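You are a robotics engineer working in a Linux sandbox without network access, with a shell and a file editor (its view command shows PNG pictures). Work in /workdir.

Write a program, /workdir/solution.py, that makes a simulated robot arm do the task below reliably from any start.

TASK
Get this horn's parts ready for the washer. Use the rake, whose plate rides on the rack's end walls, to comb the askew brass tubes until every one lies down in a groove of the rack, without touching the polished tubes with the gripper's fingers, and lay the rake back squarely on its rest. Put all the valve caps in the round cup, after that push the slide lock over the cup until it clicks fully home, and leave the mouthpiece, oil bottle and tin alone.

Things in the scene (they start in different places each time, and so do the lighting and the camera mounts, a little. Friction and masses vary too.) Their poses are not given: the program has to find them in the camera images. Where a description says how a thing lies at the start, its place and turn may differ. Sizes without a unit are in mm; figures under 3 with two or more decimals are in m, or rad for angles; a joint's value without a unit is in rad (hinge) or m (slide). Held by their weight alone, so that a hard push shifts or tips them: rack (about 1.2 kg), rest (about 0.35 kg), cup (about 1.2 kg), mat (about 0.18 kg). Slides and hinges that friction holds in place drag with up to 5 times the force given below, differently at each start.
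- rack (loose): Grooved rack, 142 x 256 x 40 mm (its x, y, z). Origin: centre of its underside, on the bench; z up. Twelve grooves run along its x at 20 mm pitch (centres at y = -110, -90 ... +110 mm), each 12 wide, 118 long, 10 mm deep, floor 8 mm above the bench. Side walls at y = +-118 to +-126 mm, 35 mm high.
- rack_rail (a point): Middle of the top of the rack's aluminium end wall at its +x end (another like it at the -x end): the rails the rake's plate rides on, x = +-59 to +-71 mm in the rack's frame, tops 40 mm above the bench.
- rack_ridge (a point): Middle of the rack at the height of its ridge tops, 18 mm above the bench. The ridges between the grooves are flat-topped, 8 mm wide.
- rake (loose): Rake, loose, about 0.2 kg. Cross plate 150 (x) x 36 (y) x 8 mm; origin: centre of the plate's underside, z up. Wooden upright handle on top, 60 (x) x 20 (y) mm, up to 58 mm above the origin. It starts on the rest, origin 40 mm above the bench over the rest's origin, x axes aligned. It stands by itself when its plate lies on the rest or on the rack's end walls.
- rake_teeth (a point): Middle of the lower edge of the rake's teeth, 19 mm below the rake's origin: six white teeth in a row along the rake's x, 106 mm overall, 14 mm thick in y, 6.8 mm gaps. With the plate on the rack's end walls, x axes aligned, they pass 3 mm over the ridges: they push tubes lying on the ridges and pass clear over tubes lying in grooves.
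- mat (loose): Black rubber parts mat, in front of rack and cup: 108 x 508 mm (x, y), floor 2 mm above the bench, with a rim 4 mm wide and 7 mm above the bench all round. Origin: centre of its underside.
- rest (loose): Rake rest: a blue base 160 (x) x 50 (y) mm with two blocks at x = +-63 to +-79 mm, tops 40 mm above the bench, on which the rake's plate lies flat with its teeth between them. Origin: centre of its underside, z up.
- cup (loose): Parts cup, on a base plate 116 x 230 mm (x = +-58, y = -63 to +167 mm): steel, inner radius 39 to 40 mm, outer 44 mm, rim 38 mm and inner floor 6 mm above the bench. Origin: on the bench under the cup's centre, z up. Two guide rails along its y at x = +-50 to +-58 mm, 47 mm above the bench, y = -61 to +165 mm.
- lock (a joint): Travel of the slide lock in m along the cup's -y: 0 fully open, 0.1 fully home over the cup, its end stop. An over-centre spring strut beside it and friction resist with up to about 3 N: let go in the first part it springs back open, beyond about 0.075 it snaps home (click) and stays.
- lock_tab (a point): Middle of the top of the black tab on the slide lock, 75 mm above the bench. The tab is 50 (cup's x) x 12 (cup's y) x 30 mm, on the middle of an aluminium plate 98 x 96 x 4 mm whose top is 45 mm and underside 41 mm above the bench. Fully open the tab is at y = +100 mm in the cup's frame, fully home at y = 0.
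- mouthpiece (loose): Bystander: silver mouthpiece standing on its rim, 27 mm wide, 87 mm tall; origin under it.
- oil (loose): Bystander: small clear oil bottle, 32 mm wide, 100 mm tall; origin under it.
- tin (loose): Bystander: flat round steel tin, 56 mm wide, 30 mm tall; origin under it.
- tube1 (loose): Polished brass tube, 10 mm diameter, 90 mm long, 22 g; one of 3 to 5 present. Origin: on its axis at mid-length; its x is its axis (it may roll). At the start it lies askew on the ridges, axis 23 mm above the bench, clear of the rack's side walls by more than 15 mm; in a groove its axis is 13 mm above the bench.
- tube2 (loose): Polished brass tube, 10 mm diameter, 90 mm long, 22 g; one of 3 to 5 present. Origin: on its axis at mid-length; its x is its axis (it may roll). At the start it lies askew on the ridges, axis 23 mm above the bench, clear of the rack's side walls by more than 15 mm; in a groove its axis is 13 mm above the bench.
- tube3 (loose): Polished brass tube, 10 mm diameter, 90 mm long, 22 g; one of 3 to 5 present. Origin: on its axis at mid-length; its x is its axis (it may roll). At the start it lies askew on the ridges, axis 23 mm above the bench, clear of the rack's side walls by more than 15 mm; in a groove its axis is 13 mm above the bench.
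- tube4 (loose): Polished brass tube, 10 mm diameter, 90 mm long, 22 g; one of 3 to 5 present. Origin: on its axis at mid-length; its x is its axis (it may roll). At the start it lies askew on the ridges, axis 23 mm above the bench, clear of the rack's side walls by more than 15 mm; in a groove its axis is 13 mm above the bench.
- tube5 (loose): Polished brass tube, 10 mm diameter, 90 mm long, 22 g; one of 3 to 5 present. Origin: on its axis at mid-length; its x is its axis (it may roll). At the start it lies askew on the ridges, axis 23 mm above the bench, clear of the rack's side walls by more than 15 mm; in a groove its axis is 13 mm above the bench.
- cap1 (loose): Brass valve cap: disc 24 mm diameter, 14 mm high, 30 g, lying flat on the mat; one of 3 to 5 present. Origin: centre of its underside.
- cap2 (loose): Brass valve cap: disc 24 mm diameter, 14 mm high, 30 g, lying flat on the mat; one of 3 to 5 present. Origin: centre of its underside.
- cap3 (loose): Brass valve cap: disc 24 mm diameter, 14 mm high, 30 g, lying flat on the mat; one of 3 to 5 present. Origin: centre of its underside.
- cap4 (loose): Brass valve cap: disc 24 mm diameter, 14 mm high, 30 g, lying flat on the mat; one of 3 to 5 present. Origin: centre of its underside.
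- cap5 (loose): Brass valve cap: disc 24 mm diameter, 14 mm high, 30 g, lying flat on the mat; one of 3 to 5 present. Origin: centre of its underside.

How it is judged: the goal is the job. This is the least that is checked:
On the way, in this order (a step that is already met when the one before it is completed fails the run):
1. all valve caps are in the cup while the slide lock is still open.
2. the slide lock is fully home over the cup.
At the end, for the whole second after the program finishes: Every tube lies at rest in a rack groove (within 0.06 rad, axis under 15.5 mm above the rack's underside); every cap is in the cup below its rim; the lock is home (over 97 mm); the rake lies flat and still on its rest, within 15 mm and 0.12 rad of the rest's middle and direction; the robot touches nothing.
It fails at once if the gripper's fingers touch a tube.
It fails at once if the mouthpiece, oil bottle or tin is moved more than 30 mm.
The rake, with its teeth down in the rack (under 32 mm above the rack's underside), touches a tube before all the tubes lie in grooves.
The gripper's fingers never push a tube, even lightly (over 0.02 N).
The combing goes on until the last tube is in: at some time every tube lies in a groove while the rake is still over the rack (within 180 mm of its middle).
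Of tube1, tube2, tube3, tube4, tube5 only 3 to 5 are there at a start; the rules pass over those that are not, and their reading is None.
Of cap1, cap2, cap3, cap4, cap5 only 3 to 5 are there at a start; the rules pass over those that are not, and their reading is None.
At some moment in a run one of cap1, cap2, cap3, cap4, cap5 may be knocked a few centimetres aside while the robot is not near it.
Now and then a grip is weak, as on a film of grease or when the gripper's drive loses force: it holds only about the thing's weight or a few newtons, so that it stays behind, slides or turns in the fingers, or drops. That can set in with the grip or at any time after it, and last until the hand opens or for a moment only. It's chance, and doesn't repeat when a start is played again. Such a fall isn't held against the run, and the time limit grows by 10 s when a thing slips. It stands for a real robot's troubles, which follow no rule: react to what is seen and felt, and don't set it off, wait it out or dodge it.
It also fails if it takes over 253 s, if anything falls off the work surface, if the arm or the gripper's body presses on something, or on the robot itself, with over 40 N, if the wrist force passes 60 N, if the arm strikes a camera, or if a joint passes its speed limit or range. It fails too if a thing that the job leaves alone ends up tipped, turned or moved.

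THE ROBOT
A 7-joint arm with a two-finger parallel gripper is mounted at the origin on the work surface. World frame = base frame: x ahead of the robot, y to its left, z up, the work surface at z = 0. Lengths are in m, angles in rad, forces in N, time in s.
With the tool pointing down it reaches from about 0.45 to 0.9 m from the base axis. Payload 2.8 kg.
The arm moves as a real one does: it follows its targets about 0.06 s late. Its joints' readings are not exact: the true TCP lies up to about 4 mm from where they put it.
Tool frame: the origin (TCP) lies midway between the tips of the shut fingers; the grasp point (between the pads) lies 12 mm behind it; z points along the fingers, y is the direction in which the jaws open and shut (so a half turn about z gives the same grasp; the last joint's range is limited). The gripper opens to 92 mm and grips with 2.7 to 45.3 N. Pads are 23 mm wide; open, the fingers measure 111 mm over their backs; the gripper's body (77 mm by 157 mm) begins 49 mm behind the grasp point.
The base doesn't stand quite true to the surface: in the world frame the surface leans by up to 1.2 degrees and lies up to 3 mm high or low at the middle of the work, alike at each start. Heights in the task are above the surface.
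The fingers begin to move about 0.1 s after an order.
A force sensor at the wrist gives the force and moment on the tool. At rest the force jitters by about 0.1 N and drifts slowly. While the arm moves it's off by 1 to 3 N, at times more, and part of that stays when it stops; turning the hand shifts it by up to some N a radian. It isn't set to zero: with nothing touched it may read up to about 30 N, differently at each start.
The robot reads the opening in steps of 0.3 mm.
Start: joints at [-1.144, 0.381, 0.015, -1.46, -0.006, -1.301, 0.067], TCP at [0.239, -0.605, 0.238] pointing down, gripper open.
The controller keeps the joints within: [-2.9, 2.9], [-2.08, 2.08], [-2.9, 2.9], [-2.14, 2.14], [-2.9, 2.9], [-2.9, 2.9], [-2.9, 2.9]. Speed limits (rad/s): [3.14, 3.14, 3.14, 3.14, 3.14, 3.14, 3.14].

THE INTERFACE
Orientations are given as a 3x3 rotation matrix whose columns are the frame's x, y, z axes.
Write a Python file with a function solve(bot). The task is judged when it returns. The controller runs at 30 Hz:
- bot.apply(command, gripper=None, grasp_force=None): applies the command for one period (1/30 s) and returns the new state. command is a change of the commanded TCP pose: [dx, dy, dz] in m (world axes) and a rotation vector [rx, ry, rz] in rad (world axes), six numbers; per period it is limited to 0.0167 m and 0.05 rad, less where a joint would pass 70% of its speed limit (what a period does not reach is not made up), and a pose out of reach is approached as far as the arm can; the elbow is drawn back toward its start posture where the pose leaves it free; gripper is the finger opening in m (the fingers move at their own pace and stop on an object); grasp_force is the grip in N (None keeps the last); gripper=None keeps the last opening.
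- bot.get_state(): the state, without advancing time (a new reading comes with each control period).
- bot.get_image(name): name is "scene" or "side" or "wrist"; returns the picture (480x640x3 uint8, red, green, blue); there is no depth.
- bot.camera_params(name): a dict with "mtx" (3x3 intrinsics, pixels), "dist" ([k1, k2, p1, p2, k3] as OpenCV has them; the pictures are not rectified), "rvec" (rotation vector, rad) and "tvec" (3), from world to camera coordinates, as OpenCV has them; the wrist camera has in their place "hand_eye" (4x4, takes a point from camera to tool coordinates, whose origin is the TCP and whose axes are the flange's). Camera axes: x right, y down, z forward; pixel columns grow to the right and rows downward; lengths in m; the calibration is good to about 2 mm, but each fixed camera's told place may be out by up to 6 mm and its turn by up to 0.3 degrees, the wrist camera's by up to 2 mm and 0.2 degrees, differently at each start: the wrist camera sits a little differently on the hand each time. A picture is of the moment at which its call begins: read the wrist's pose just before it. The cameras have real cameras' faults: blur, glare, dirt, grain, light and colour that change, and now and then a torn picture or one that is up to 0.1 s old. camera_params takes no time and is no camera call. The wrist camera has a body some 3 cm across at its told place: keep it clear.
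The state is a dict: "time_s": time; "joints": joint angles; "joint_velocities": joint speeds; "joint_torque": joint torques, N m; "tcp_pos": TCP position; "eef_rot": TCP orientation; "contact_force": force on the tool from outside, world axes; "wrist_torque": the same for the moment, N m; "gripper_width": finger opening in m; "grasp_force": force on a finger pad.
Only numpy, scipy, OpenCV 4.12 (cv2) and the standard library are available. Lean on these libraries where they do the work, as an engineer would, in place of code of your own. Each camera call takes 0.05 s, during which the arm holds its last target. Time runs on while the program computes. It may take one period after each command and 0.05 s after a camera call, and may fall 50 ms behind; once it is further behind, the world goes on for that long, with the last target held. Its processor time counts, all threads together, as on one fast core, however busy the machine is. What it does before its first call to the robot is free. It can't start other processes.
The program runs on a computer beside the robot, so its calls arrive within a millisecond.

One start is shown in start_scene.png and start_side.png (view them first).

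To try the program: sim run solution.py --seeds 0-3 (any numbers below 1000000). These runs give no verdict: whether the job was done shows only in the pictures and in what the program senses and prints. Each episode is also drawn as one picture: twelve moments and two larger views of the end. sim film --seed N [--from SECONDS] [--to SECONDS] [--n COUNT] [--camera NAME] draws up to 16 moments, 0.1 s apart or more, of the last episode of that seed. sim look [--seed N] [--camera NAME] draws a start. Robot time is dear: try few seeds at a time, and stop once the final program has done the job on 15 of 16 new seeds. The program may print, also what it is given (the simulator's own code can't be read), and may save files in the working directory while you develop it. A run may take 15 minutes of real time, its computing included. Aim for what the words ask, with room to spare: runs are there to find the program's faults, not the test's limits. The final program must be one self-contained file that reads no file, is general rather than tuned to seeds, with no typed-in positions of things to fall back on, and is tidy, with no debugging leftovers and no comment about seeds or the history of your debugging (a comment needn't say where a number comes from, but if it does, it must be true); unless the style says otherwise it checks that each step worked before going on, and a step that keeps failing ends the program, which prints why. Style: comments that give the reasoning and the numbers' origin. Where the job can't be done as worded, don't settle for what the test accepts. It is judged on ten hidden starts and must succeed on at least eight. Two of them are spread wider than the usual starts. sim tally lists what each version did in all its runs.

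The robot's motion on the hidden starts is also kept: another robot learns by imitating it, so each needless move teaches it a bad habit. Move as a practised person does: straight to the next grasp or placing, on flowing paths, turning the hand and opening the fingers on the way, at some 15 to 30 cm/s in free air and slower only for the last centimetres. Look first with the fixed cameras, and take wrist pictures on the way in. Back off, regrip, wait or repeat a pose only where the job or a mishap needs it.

View /workdir/start_scene.png

View /workdir/start_side.png

```bash
cd /workdir; ls -la; sim --help; sim run --help; sim look --help; sim film --help; nproc; python3 -c "import cv2,scipy,numpy;print(cv2.__version__,scipy.__version__,numpy.__version__)"; pip list 2>/dev/null
```

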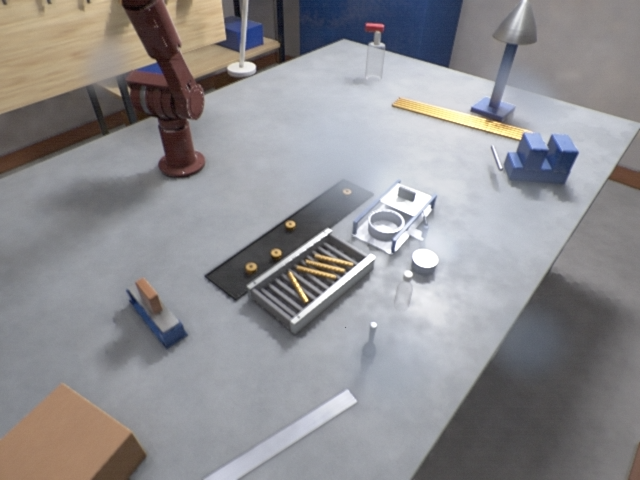

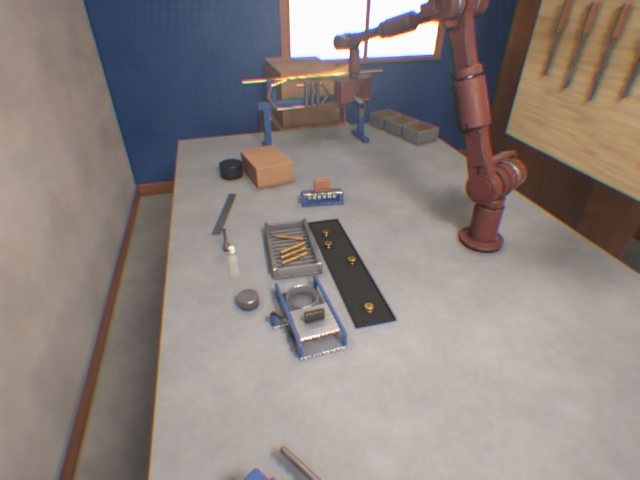

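```text
total 668
drwxr-xr-x  3 agent agent   4096 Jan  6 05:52 .
drwxr-xr-x 23 root  root    4096 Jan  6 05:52 ..
drwxr-xr-x  2 agent agent   4096 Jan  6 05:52 pics
-rw-r--r--  1 agent agent 372975 Jan  1  1970 start_scene.png
-rw-r--r--  1 agent agent 292121 Jan  1  1970 start_side.png
usage: sim [-h] {run,look,film,tally} ...

positional arguments:
  {run,look,film,tally}

options:
  -h, --help            show this help message and exit
usage: sim run [-h] [--seeds SEEDS] [--film] program

positional arguments:
  program

options:
  -h, --help     show this help message and exit
  --seeds SEEDS
  --film
usage: sim look [-h] [--seed SEED] [--camera CAMERA]

options:
  -h, --help       show this help message and exit
  --seed SEED
  --camera CAMERA
usage: sim film [-h] [--seed SEED] [--from START] [--to STOP] [--n N]
                [--camera CAMERA]

options:
  -h, --help       show this help message and exit
  --seed SEED
  --from START
  --to STOP
  --n N
  --camera CAMERA
4
4.12.0 1.16.1 2.3.5
```

```bash
cd /workdir; ls pics; for s in 0 1 2 3 4 5; do sim look --seed $s; done; sim look --seed 0 --camera wrist; ls pics; sim tally
```

```text
picture: /workdir/pics/look_1.png
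picture: /workdir/pics/look_2.png
picture: /workdir/pics/look_3.png
picture: /workdir/pics/look_4.png
picture: /workdir/pics/look_5.png
picture: /workdir/pics/look_6.png
picture: /workdir/pics/look_7.png
look_1.png
look_2.png
look_3.png
look_4.png
look_5.png
look_6.png
look_7.png
no runs yet
```

```bash
cd /workdir; python3 -c "
import cv2,numpy as np
im=[cv2.imread(f'pics/look_{i}.png') for i in range(1,8)]
print([i.shape for i in im])
cv2.imwrite('m.png',np.vstack([np.hstack(im[0:3]),np.hstack(im[3:6])]))"
```

View /workdir/m.png

View /workdir/pics/look_7.png

```text
[(480, 640, 3), (480, 640, 3), (480, 640, 3), (480, 640, 3), (480, 640, 3), (480, 640, 3), (480, 640, 3)]
```

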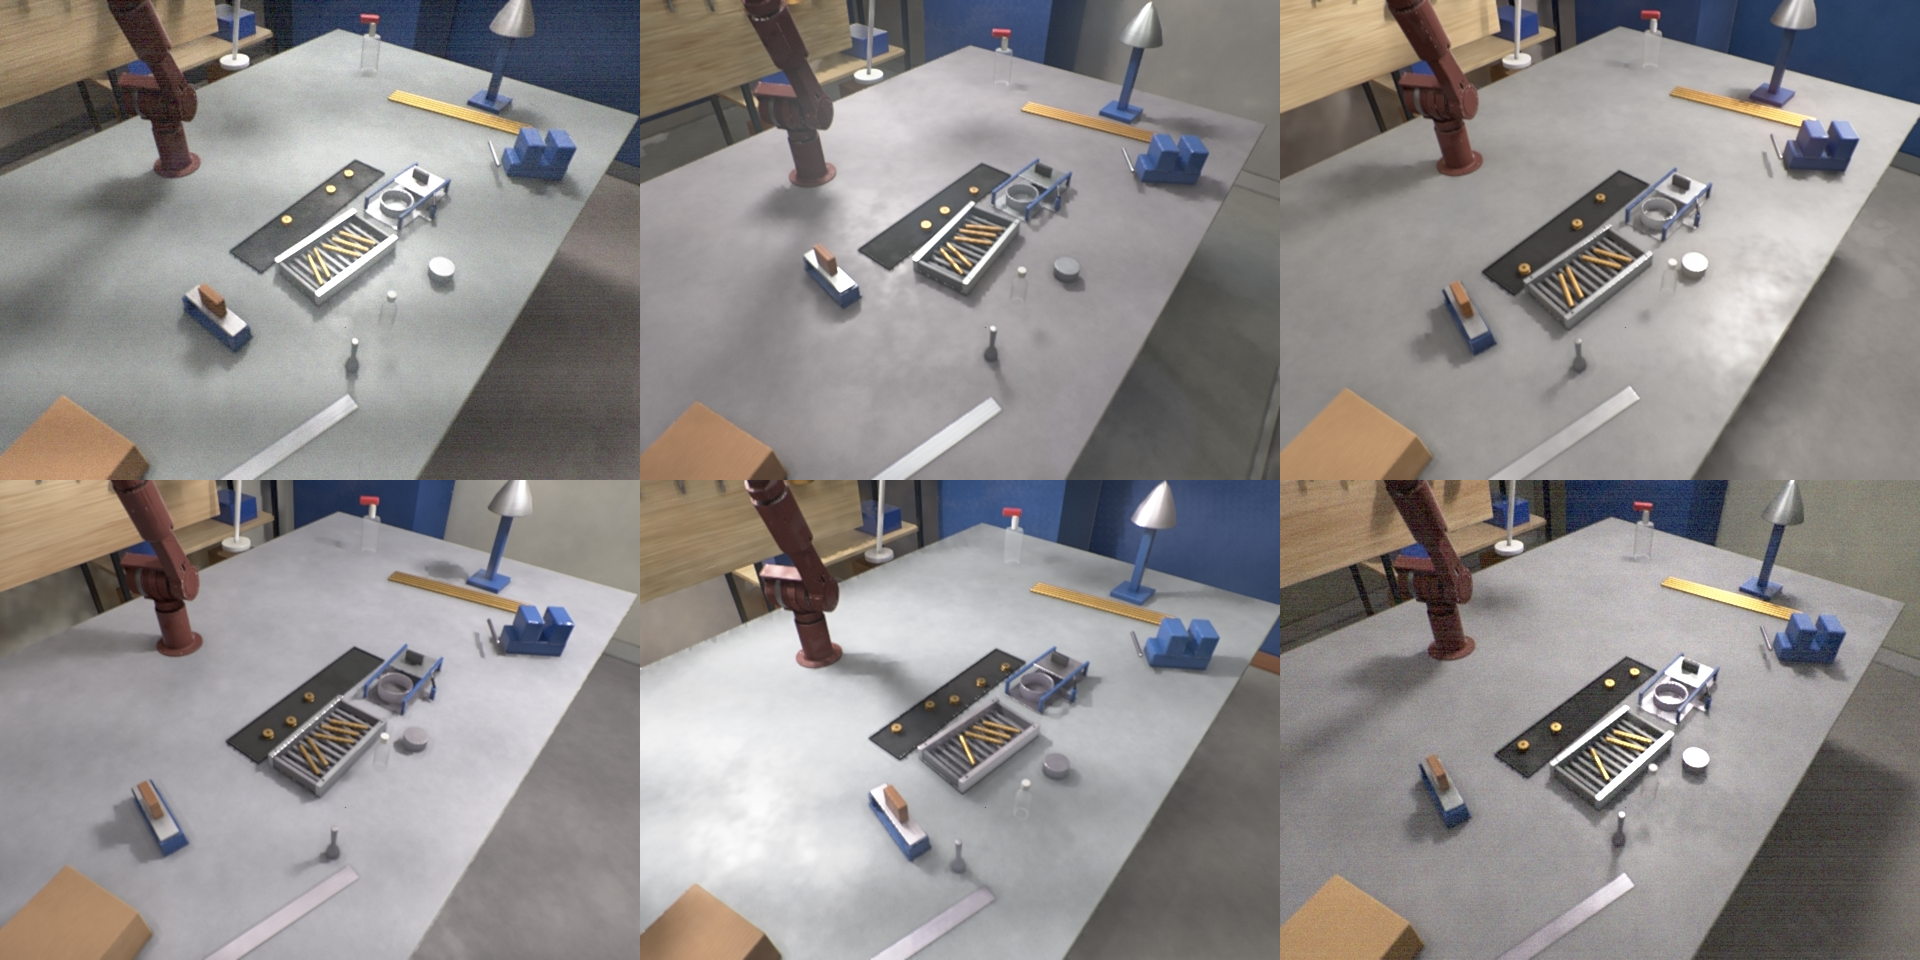

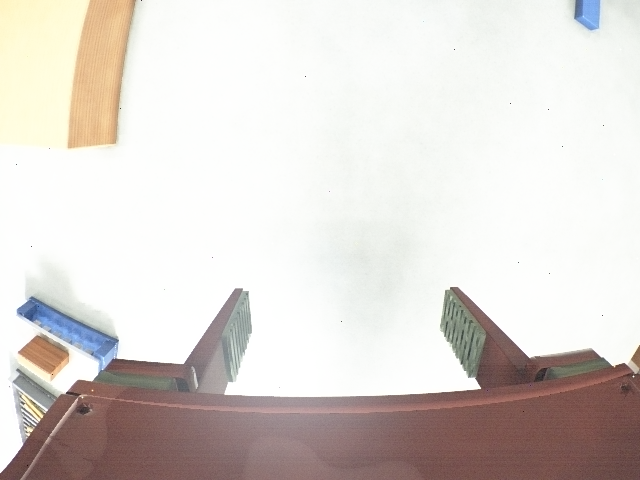

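```bash
cd /workdir; mkdir -p d; cat > probe.py <<'E'
import numpy as np, cv2, pickle, os, time
def solve(bot):
    np.set_printoptions(precision=4,suppress=True,linewidth=150)
    s=bot.get_state(); print(s)
    D={}
    for n in ('scene','side','wrist'):
        p=bot.camera_params(n); print(n,p); D[n]=(p,[bot.get_image(n) for _ in range(2)])
    D['s']=s
    print(os.getcwd())
    pickle.dump(D,open('/workdir/d/p0_%d.pkl'%len(os.listdir('/workdir/d')),'wb'))
E
time sim run probe.py --seeds 0; ls d
```

```text
seed 0: ran (1.6 s)
  peaks (forces smoothed over 0.04 s; joint_speed as a share of its limit): {'wrist_N': 0.01, 'joint_speed': 0.0}
  printed:
    {'time_s': 0.0, 'joints': array([-1.1455,  0.3809,  0.0176, -1.4626, -0.0058, -1.2983,  0.0677]), 'joint_velocities': array([-0.0022, -0.0013, -0.0017, -0.0001,  0.0007,  0.0026,  0.    ]), 'joint_torque': array([  0.244 , -25.1752,  -0.8038,   9.7986,  -0.808 ,  -0.0119,   0.0059]), 'tcp_pos': array([ 0.2386, -0.6043,  0.2371]), 'eef_rot': array([[ 0.3668, -0.9303,  0.0008],
           [-0.9303, -0.3668,  0.0005],
           [-0.0002, -0.0009, -1.    ]]), 'contact_force': array([ 2.3952,  4.3573, -7.2827]), 'wrist_torque': array([ 0.1398, -0.0125,  0.0368]), 'grasp_force': 0.0, 'gripper_width': 0.09146399999999999}
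    scene {'mtx': array([[436.26,   0.  , 310.1 ],
           [  0.  , 435.13, 241.93],
           [  0.  ,   0.  ,   1.  ]]), 'dist': array([-0.0514,  0.0538, -0.0002,  0.0007, -0.0175]), 'rvec': array([ 2.2276,  0.8069, -0.3544]), 'tvec': array([-0.399 , -0.2221,  1.3088])}
    side {'mtx': array([[393.66,   0.  , 311.07],
           [  0.  , 392.64, 241.75],
           [  0.  ,   0.  ,   1.  ]]), 'dist': array([-0.0514,  0.0538, -0.0002,  0.0007, -0.0175]), 'rvec': array([ 0.2592,  2.6359, -1.446 ]), 'tvec': array([0.5695, 0.0377, 1.2438])}
    wrist {'mtx': array([[341.1,   0. , 319.5],
           [  0. , 338. , 239.5],
           [  0. ,   0. ,   1. ]]), 'dist': array([-0.1828,  0.02  ,  0.    ,  0.    ,  0.    ]), 'hand_eye': array([[ 0.0002, -0.9549, -0.297 ,  0.0768],
           [ 1.    ,  0.0001,  0.0005, -0.012 ],
           [-0.0004, -0.297 ,  0.9549, -0.1431],
           [ 0.    ,  0.    ,  0.    ,  1.    ]])}
    /workdir
1 run
p0_0.pkl

real	0m6.360s
user	0m0.030s
sys	0m0.008s
```

```bash
cd /workdir; cat > v.py <<'E'
import numpy as np, cv2, pickle
def ortho(im,p,z,x0=0.2,x1=1.1,y0=-0.6,y1=0.55,res=0.001):
    X,Y=np.meshgrid(np.arange(x0,x1,res),np.arange(y1,y0,-res))
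    P=np.stack([X,Y,X*0+z],-1).reshape(-1,3)
    uv=cv2.projectPoints(P,p['rvec'],p['tvec'],p['mtx'],p['dist'])[0].reshape(*X.shape,2).astype('f4')
    o=cv2.remap(im,uv[...,0],uv[...,1],cv2.INTER_CUBIC)[...,::-1].copy()
    for x in np.arange(0.2,1.1,.1): cv2.putText(o,'%.1f'%x,(int((x-x0)/res),15),0,.5,(0,0,255)); cv2.line(o,(int((x-x0)/res),0),(int((x-x0)/res),30),(0,0,255))
    for y in np.arange(-.6,.6,.1): cv2.putText(o,'%.1f'%y,(0,int((y1-y)/res)),0,.5,(0,0,255))
    return o
if __name__=='__main__':
    D=pickle.load(open('d/p0_0.pkl','rb'))
    for n in ('scene','side'):
        p=D[n][0]; R=cv2.Rodrigues(p['rvec'])[0]; print(-R.T@p['tvec'])
    cv2.imwrite('m.png',np.hstack([ortho(D[n][1][0],D[n][0],0.02) for n in('scene','side')]))
E
python3 v.py
```

View /workdir/m.png

```text
[ 1.01514181 -0.57548614  0.74809409]
[0.78971313 0.88530913 0.68229403]
```

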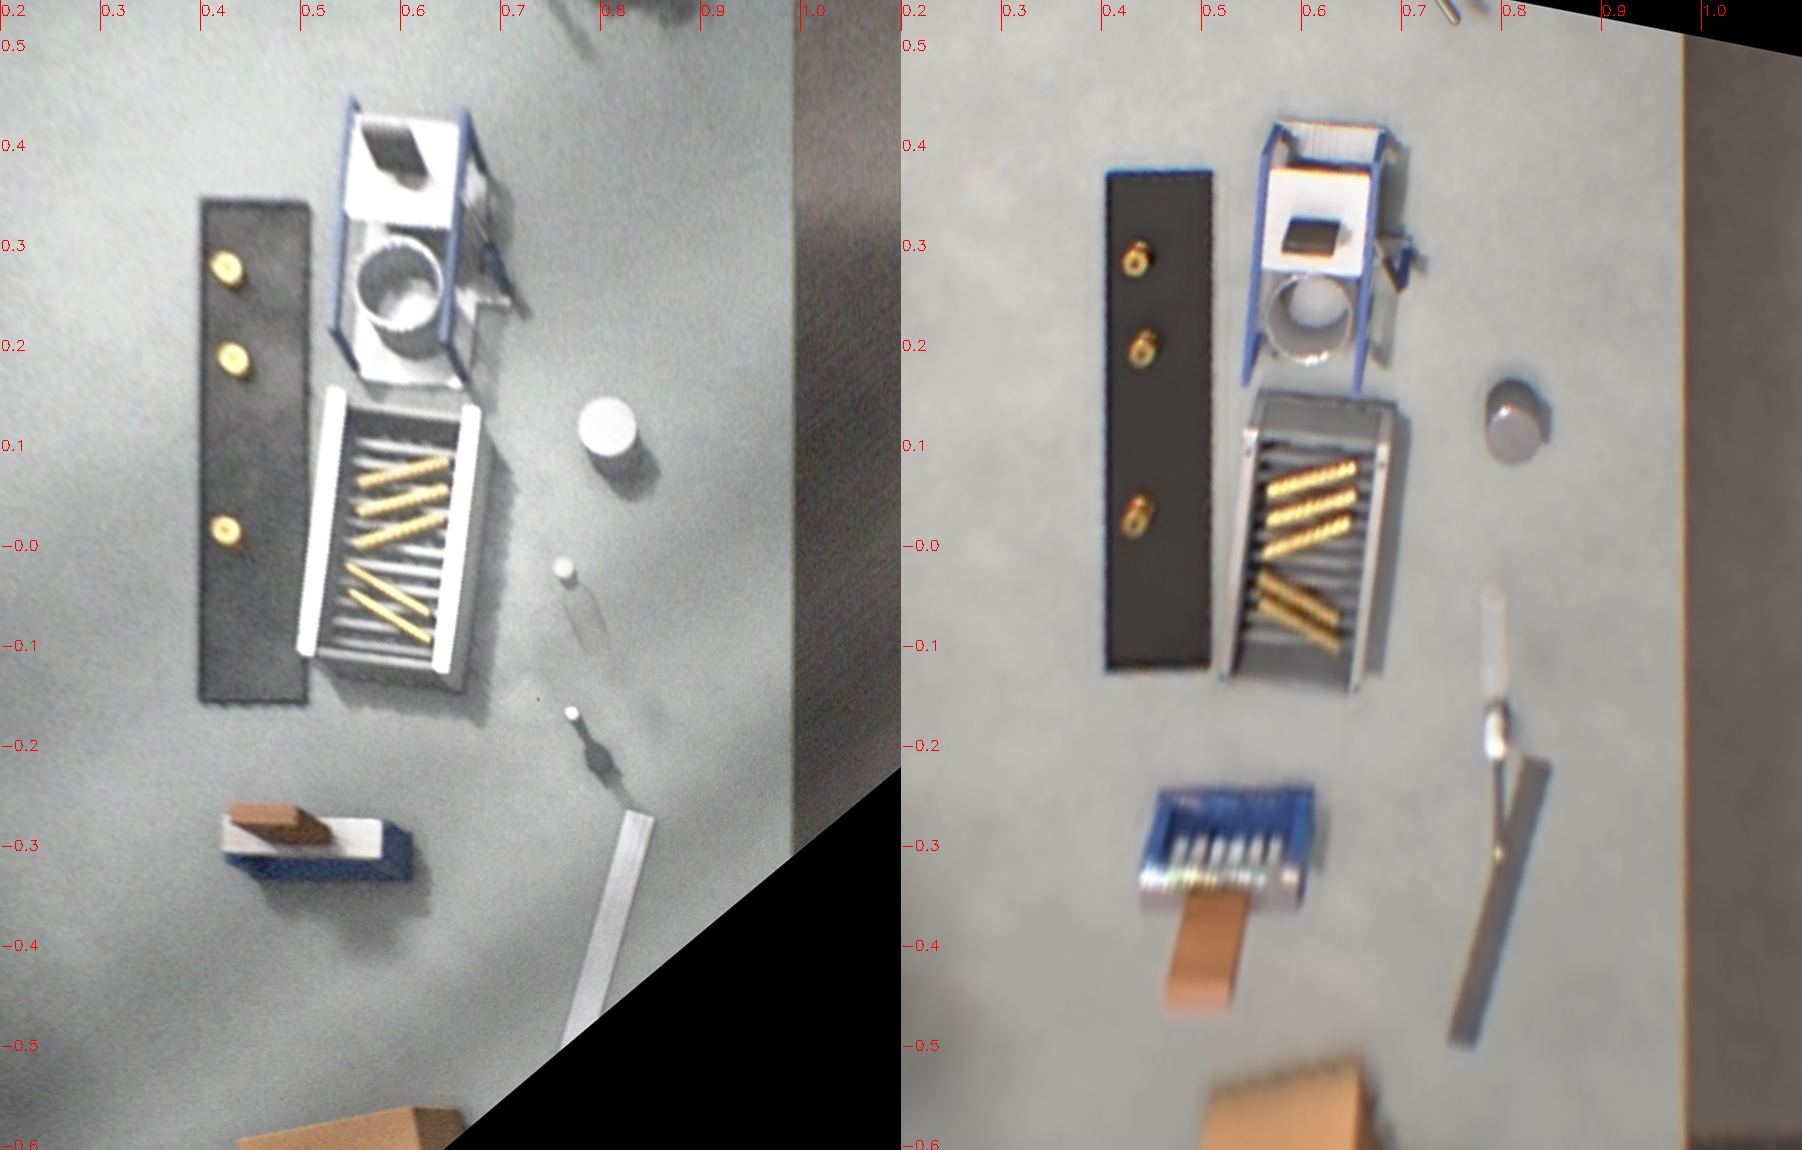

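```bash
cd /workdir; cat > probe.py <<'E'
import numpy as np, cv2, pickle, os, time
from scipy.spatial.transform import Rotation as Rot
def down(yaw): return Rot.from_euler('z',yaw).as_matrix()@np.diag([1.,-1,-1])
def solve(bot):
    np.set_printoptions(precision=4,suppress=True,linewidth=150)
    s=bot.get_state(); D={'w':[],'log':[]}
    for n in ('scene','side'):
        p=bot.camera_params(n); D[n]=(p,[bot.get_image(n) for _ in range(2)])
    D['wp']=bot.camera_params('wrist')
    C=[s['tcp_pos'].copy(),s['eef_rot'].copy()]
    def step(p,R,g=None):
        s=bot.apply(np.r_[p-C[0],Rot.from_matrix(R@C[1].T).as_rotvec()],g); C[0]=p.copy();C[1]=R
        D['log'].append((p.copy(),R,s)); return s
    def go(p,yaw,g=None,v=.2):
        p=np.array(p);p0,R0=C;r=Rot.from_matrix(down(yaw)@R0.T).as_rotvec()
        n=int(30*max(np.linalg.norm(p-p0)/v,np.linalg.norm(r)/.7,.3))+1
        for i in range(1,n+1):
            u=i/n;u=u*u*(3-2*u); step(p0+u*(p-p0),Rot.from_rotvec(u*r).as_matrix()@R0,g)
        for i in range(5): s=step(*C)
        print(p,s['tcp_pos']-p,s['joints'],s['contact_force'])
    def pic():
        s=bot.get_state(); D['w'].append((s,bot.get_image('wrist')))
    go([.53,-.33,.2],0);pic()
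    go([.53,-.31,.13],0);pic()
    go([.59,-.15,.15],0);pic()
    go([.59,0,.15],0,.03);pic()
    go([.6,.24,.15],0);pic()
    go([.6,.24,.1],0,0);pic()
    go([.45,.2,.12],0,.05);pic()
    go([.43,.0,.06],0);pic()
    k=len(os.listdir('/workdir/d'))
    if k==1:
        go([.38,.0,.04],0);go([.43,0,.1],0);
        for xy in [(.48,-.22),(.72,-.33),(.72,.48),(.45,.48)]:
            go([*C[0][:2],.16],0,0);go([*xy,.16],0,0);go([*xy,.025],0,0)
            f0=bot.get_state()['contact_force']
            for i in range(150):
                s=step(C[0]-[0,0,.0004],C[1]); f=s['contact_force']-f0
                if f[2]>1.5: print('   ',C[0],s['tcp_pos'],f)
                if f[2]>8:break
            for i in range(6):
                s=step(*C); print('  h ',C[0],s['tcp_pos'],s['contact_force']-f0)
    pickle.dump(D,open('/workdir/d/s_%d.pkl'%k,'wb'))
E
time sim run probe.py --seeds 0; ls d
```

```text
seed 0: ran (36.57 s)
  peaks (forces smoothed over 0.04 s; joint_speed as a share of its limit): {'wrist_N': 12.88, 'joint_speed': 0.7}
  printed:
    [ 0.53 -0.33  0.2 ] [-0.0005 -0.001   0.0013] [-0.6775  0.3263  0.2344 -1.6147 -0.0819 -1.2095 -0.4263] [ 0.5309  3.937  -7.8401]
    [ 0.53 -0.31  0.13] [0.0022 0.0004 0.0015] [-0.6106  0.3728  0.189  -1.7083 -0.0791 -1.0636 -0.3975] [ 1.8075  3.3839 -7.8778]
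    [ 0.59 -0.15  0.15] [0.0001 0.0007 0.0013] [-0.3271  0.3433  0.1831 -1.7035 -0.0703 -1.1001 -0.1236] [ 0.6075  4.057  -7.0087]
    [0.59 0.   0.15] [0.0005 0.001  0.0018] [-0.0737  0.3097  0.1766 -1.7483 -0.0615 -1.0873  0.1218] [ 0.7335  3.6924 -7.364 ]
    [0.6  0.24 0.15] [-0.0002  0.      0.0014] [ 0.2998  0.4121  0.19   -1.6054 -0.0854 -1.132   0.5102] [ 0.3234  3.7715 -7.325 ]
    [0.6  0.24 0.1 ] [ 0.0009 -0.0016  0.0012] [ 0.3259  0.4651  0.1523 -1.6433 -0.0805 -1.0393  0.5054] [ 0.6518  3.5706 -7.6623]
    [0.45 0.2  0.12] [-0.0007  0.0005  0.0015] [ 0.4435  0.1778  0.0661 -1.9927 -0.0154 -0.9723  0.5153] [ 0.8402  4.0471 -7.4406]
    [0.43 0.   0.06] [-0.0003 -0.0018  0.0018] [ 0.3648  0.216  -0.2947 -2.1275  0.0853 -0.8088  0.0188] [ 0.971   3.809  -7.1962]
    [0.38 0.   0.04] [0.0103 0.0021 0.0038] [ 0.9117  0.4101 -0.8909 -2.1349  0.4489 -0.799  -0.2667] [ 0.5791  3.7203 -6.9829]
    [0.43 0.   0.1 ] [ 0.0101 -0.0001  0.0037] [ 0.8991  0.4045 -0.9285 -1.9789  0.3968 -0.9577 -0.2255] [ 0.8605  4.0945 -7.6345]
    [0.43 0.   0.16] [ 0.0101 -0.0011  0.0049] [ 0.9797  0.3053 -0.99   -1.9188  0.2917 -1.0772 -0.1276] [ 0.7881  3.9957 -7.6591]
    [ 0.48 -0.22  0.16] [ 0.011  -0.001   0.0042] [ 0.1997  0.407  -0.6776 -1.7251  0.2781 -1.1133 -0.5631] [ 0.3162  4.0727 -7.5465]
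    [ 0.48  -0.22   0.025] [0.0112 0.0001 0.0039] [ 0.0233  0.5192 -0.4571 -1.8552  0.2968 -0.8408 -0.5829] [ 0.8146  3.8553 -7.0093]
        [ 0.48   -0.22    0.0218] [ 0.4909 -0.2199  0.0265] [-0.8752  1.0567  3.2408]
        [ 0.48   -0.22    0.0214] [ 0.4912 -0.22    0.0265] [-0.8266  0.9075  2.8058]
        [ 0.48  -0.22   0.021] [ 0.4913 -0.22    0.0264] [-1.3952  0.8701  4.4049]
        [ 0.48   -0.22    0.0206] [ 0.4912 -0.22    0.0264] [-1.4612  1.1055  5.7416]
        [ 0.48   -0.22    0.0202] [ 0.4912 -0.22    0.0264] [-1.5425  1.5446  6.8461]
        [ 0.48   -0.22    0.0198] [ 0.491  -0.2201  0.0264] [-1.6513  1.5622  7.3091]
        [ 0.48   -0.22    0.0194] [ 0.4907 -0.2202  0.0263] [-2.582   1.2348  9.6443]
      h  [ 0.48   -0.22    0.0194] [ 0.4908 -0.2202  0.0262] [-3.0057  1.2529 10.2462]
      h  [ 0.48   -0.22    0.0194] [ 0.4908 -0.2202  0.0262] [-2.7188  1.8282  9.8652]
      h  [ 0.48   -0.22    0.0194] [ 0.4908 -0.2202  0.0262] [-2.6589  1.5832  9.433 ]
      h  [ 0.48   -0.22    0.0194] [ 0.4908 -0.2202  0.0262] [-2.5203  1.5466  9.2387]
      h  [ 0.48   -0.22    0.0194] [ 0.4908 -0.2202  0.0262] [-2.5657  1.4834  9.0987]
      h  [ 0.48   -0.22    0.0194] [ 0.4908 -0.2202  0.0262] [-2.5783  1.3714  8.9637]
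    [ 0.48 -0.22  0.16] [0.0101 0.0005 0.0038] [-0.0445  0.2988 -0.3545 -1.7747  0.1145 -1.0958 -0.437 ] [ 0.6816  3.6849 -7.7353]
    [ 0.72 -0.33  0.16] [ 0.011  -0.0002  0.0038] [-0.33    0.7628 -0.0843 -1.0352  0.059  -1.3512 -0.4033] [ 0.632   3.7353 -7.7643]
    [ 0.72  -0.33   0.025] [ 0.0112 -0.      0.0041] [-0.3538  0.8553 -0.0346 -1.1598  0.0279 -1.1322 -0.388 ] [ 0.7472  3.5419 -7.2835]
        [ 0.72   -0.33   -0.0022] [ 0.7308 -0.3298  0.0028] [-0.2763  0.4796  2.646 ]
        [ 0.72   -0.33   -0.0026] [ 0.7308 -0.3299  0.0028] [-0.4517  0.4075  1.7765]
        [ 0.72  -0.33  -0.003] [ 0.7308 -0.3298  0.0028] [-0.153   0.2746  2.5611]
        [ 0.72   -0.33   -0.0034] [ 0.7307 -0.3298  0.0028] [-0.0989  0.583   3.3784]
        [ 0.72   -0.33   -0.0038] [ 0.7307 -0.3298  0.0027] [-0.1248  0.5053  3.9335]
        [ 0.72   -0.33   -0.0042] [ 0.7308 -0.3298  0.0027] [-0.4402  0.8259  5.3322]
        [ 0.72   -0.33   -0.0046] [ 0.7308 -0.3299  0.0027] [-1.3366  1.3782  7.0494]
        [ 0.72  -0.33  -0.005] [ 0.7308 -0.3299  0.0027] [-1.7195  1.5491  8.2131]
      h  [ 0.72  -0.33  -0.005] [ 0.7308 -0.3298  0.0026] [-2.1026  1.8273  8.9834]
      h  [ 0.72  -0.33  -0.005] [ 0.7308 -0.3299  0.0026] [-2.4575  2.0214  9.6168]
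      h  [ 0.72  -0.33  -0.005] [ 0.7308 -0.3299  0.0026] [-2.9606  2.2127 10.1445]
      h  [ 0.72  -0.33  -0.005] [ 0.7308 -0.3299  0.0026] [-3.1593  2.3064 10.6305]
      h  [ 0.72  -0.33  -0.005] [ 0.7308 -0.3298  0.0026] [-3.5398  2.4841 11.4945]
      h  [ 0.72  -0.33  -0.005] [ 0.7308 -0.3298  0.0026] [-3.8614  2.6361 11.9694]
    [ 0.72 -0.33  0.16] [0.0103 0.0005 0.0022] [-0.4085  0.7369  0.0672 -1.0669 -0.0466 -1.3477 -0.3476] [ 0.7492  3.996  -7.3803]
    [0.72 0.48 0.16] [0.0105 0.0007 0.0045] [ 0.5526  0.9068  0.1923 -0.7586 -0.147  -1.4895  0.6847] [ 0.5336  3.6173 -7.354 ]
    [0.72  0.48  0.025] [0.011  0.0001 0.0036] [ 0.5567  0.9878  0.1584 -0.8979 -0.1336 -1.2681  0.6859] [ 0.6138  3.9334 -7.6205]
        [ 0.72    0.48   -0.0074] [ 0.7308  0.4802 -0.0021] [-0.3559 -0.5889  1.6102]
        [ 0.72    0.48   -0.0078] [ 0.7308  0.4802 -0.0021] [-0.6616 -0.6484  2.6488]
        [ 0.72    0.48   -0.0082] [ 0.7308  0.4802 -0.0021] [-1.3101 -0.9565  4.4437]
        [ 0.72    0.48   -0.0086] [ 0.7308  0.4802 -0.0021] [-1.9373 -1.2982  5.2786]
        [ 0.72   0.48  -0.009] [ 0.7308  0.4802 -0.0022] [-2.6881 -1.7048  6.5822]
        [ 0.72    0.48   -0.0094] [ 0.7308  0.4802 -0.0022] [-3.2772 -1.8838  7.4335]
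        [ 0.72    0.48   -0.0098] [ 0.7308  0.4802 -0.0022] [-3.7747 -2.2556  8.3307]
      h  [ 0.72    0.48   -0.0098] [ 0.7308  0.4802 -0.0022] [-4.0176 -2.3711  8.9093]
      h  [ 0.72    0.48   -0.0098] [ 0.7308  0.4802 -0.0022] [-4.1021 -2.3757  8.8385]
      h  [ 0.72    0.48   -0.0098] [ 0.7308  0.4802 -0.0022] [-4.1252 -2.3261  8.9221]
      h  [ 0.72    0.48   -0.0098] [ 0.7308  0.4802 -0.0022] [-4.1708 -2.5192  8.8605]
      h  [ 0.72    0.48   -0.0098] [ 0.7308  0.4802 -0.0022] [-4.1245 -2.4088  8.7471]
      h  [ 0.72    0.48   -0.0098] [ 0.7308  0.4802 -0.0022] [-4.019  -2.4062  8.7945]
    [0.72 0.48 0.16] [ 0.0106 -0.0003  0.0025] [ 0.5679  0.9132  0.1518 -0.7516 -0.1155 -1.4888  0.6723] [ 0.5876  4.0122 -7.4431]
    [0.45 0.48 0.16] [0.011  0.0003 0.0053] [ 0.8215  0.4549  0.0597 -1.5112 -0.0233 -1.1778  0.8843] [ 0.9401  4.0484 -6.9449]
    [0.45  0.48  0.025] [ 0.0107 -0.0001  0.0044] [ 0.8327  0.5941  0.0438 -1.6149 -0.0236 -0.9352  0.8845] [ 0.6848  4.1667 -7.228 ]
        [ 0.45    0.48   -0.0054] [ 0.4608  0.4802 -0.0003] [-0.6826 -0.9031  4.1315]
        [ 0.45    0.48   -0.0058] [ 0.4608  0.4802 -0.0003] [-0.7902 -1.316   3.6126]
        [ 0.45    0.48   -0.0062] [ 0.4608  0.4802 -0.0004] [-1.4722 -1.4913  6.2797]
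        [ 0.45    0.48   -0.0066] [ 0.4608  0.4802 -0.0004] [-2.149  -1.9765  7.4358]
        [ 0.45   0.48  -0.007] [ 0.4608  0.4802 -0.0004] [-2.6114 -2.38    9.2102]
      h  [ 0.45   0.48  -0.007] [ 0.4608  0.4802 -0.0004] [-2.8919 -2.6694 10.1838]
      h  [ 0.45   0.48  -0.007] [ 0.4608  0.4802 -0.0004] [-2.9121 -2.6986  9.9967]
      h  [ 0.45   0.48  -0.007] [ 0.4608  0.4802 -0.0004] [-3.0727 -2.7035  9.8598]
      h  [ 0.45   0.48  -0.007] [ 0.4608  0.4802 -0.0004] [-3.043  -2.711   9.8822]
      h  [ 0.45   0.48  -0.007] [ 0.4608  0.4802 -0.0004] [-2.8797 -2.6544  9.8984]
      h  [ 0.45   0.48  -0.007] [ 0.4608  0.4802 -0.0004] [-2.9008 -2.7551  9.7612]
seed 0 drawn, picture: /workdir/pics/film_2_0.png
1 run
p0_0.pkl
s_1.pkl

real	0m52.020s
user	0m0.032s
sys	0m0.004s
```

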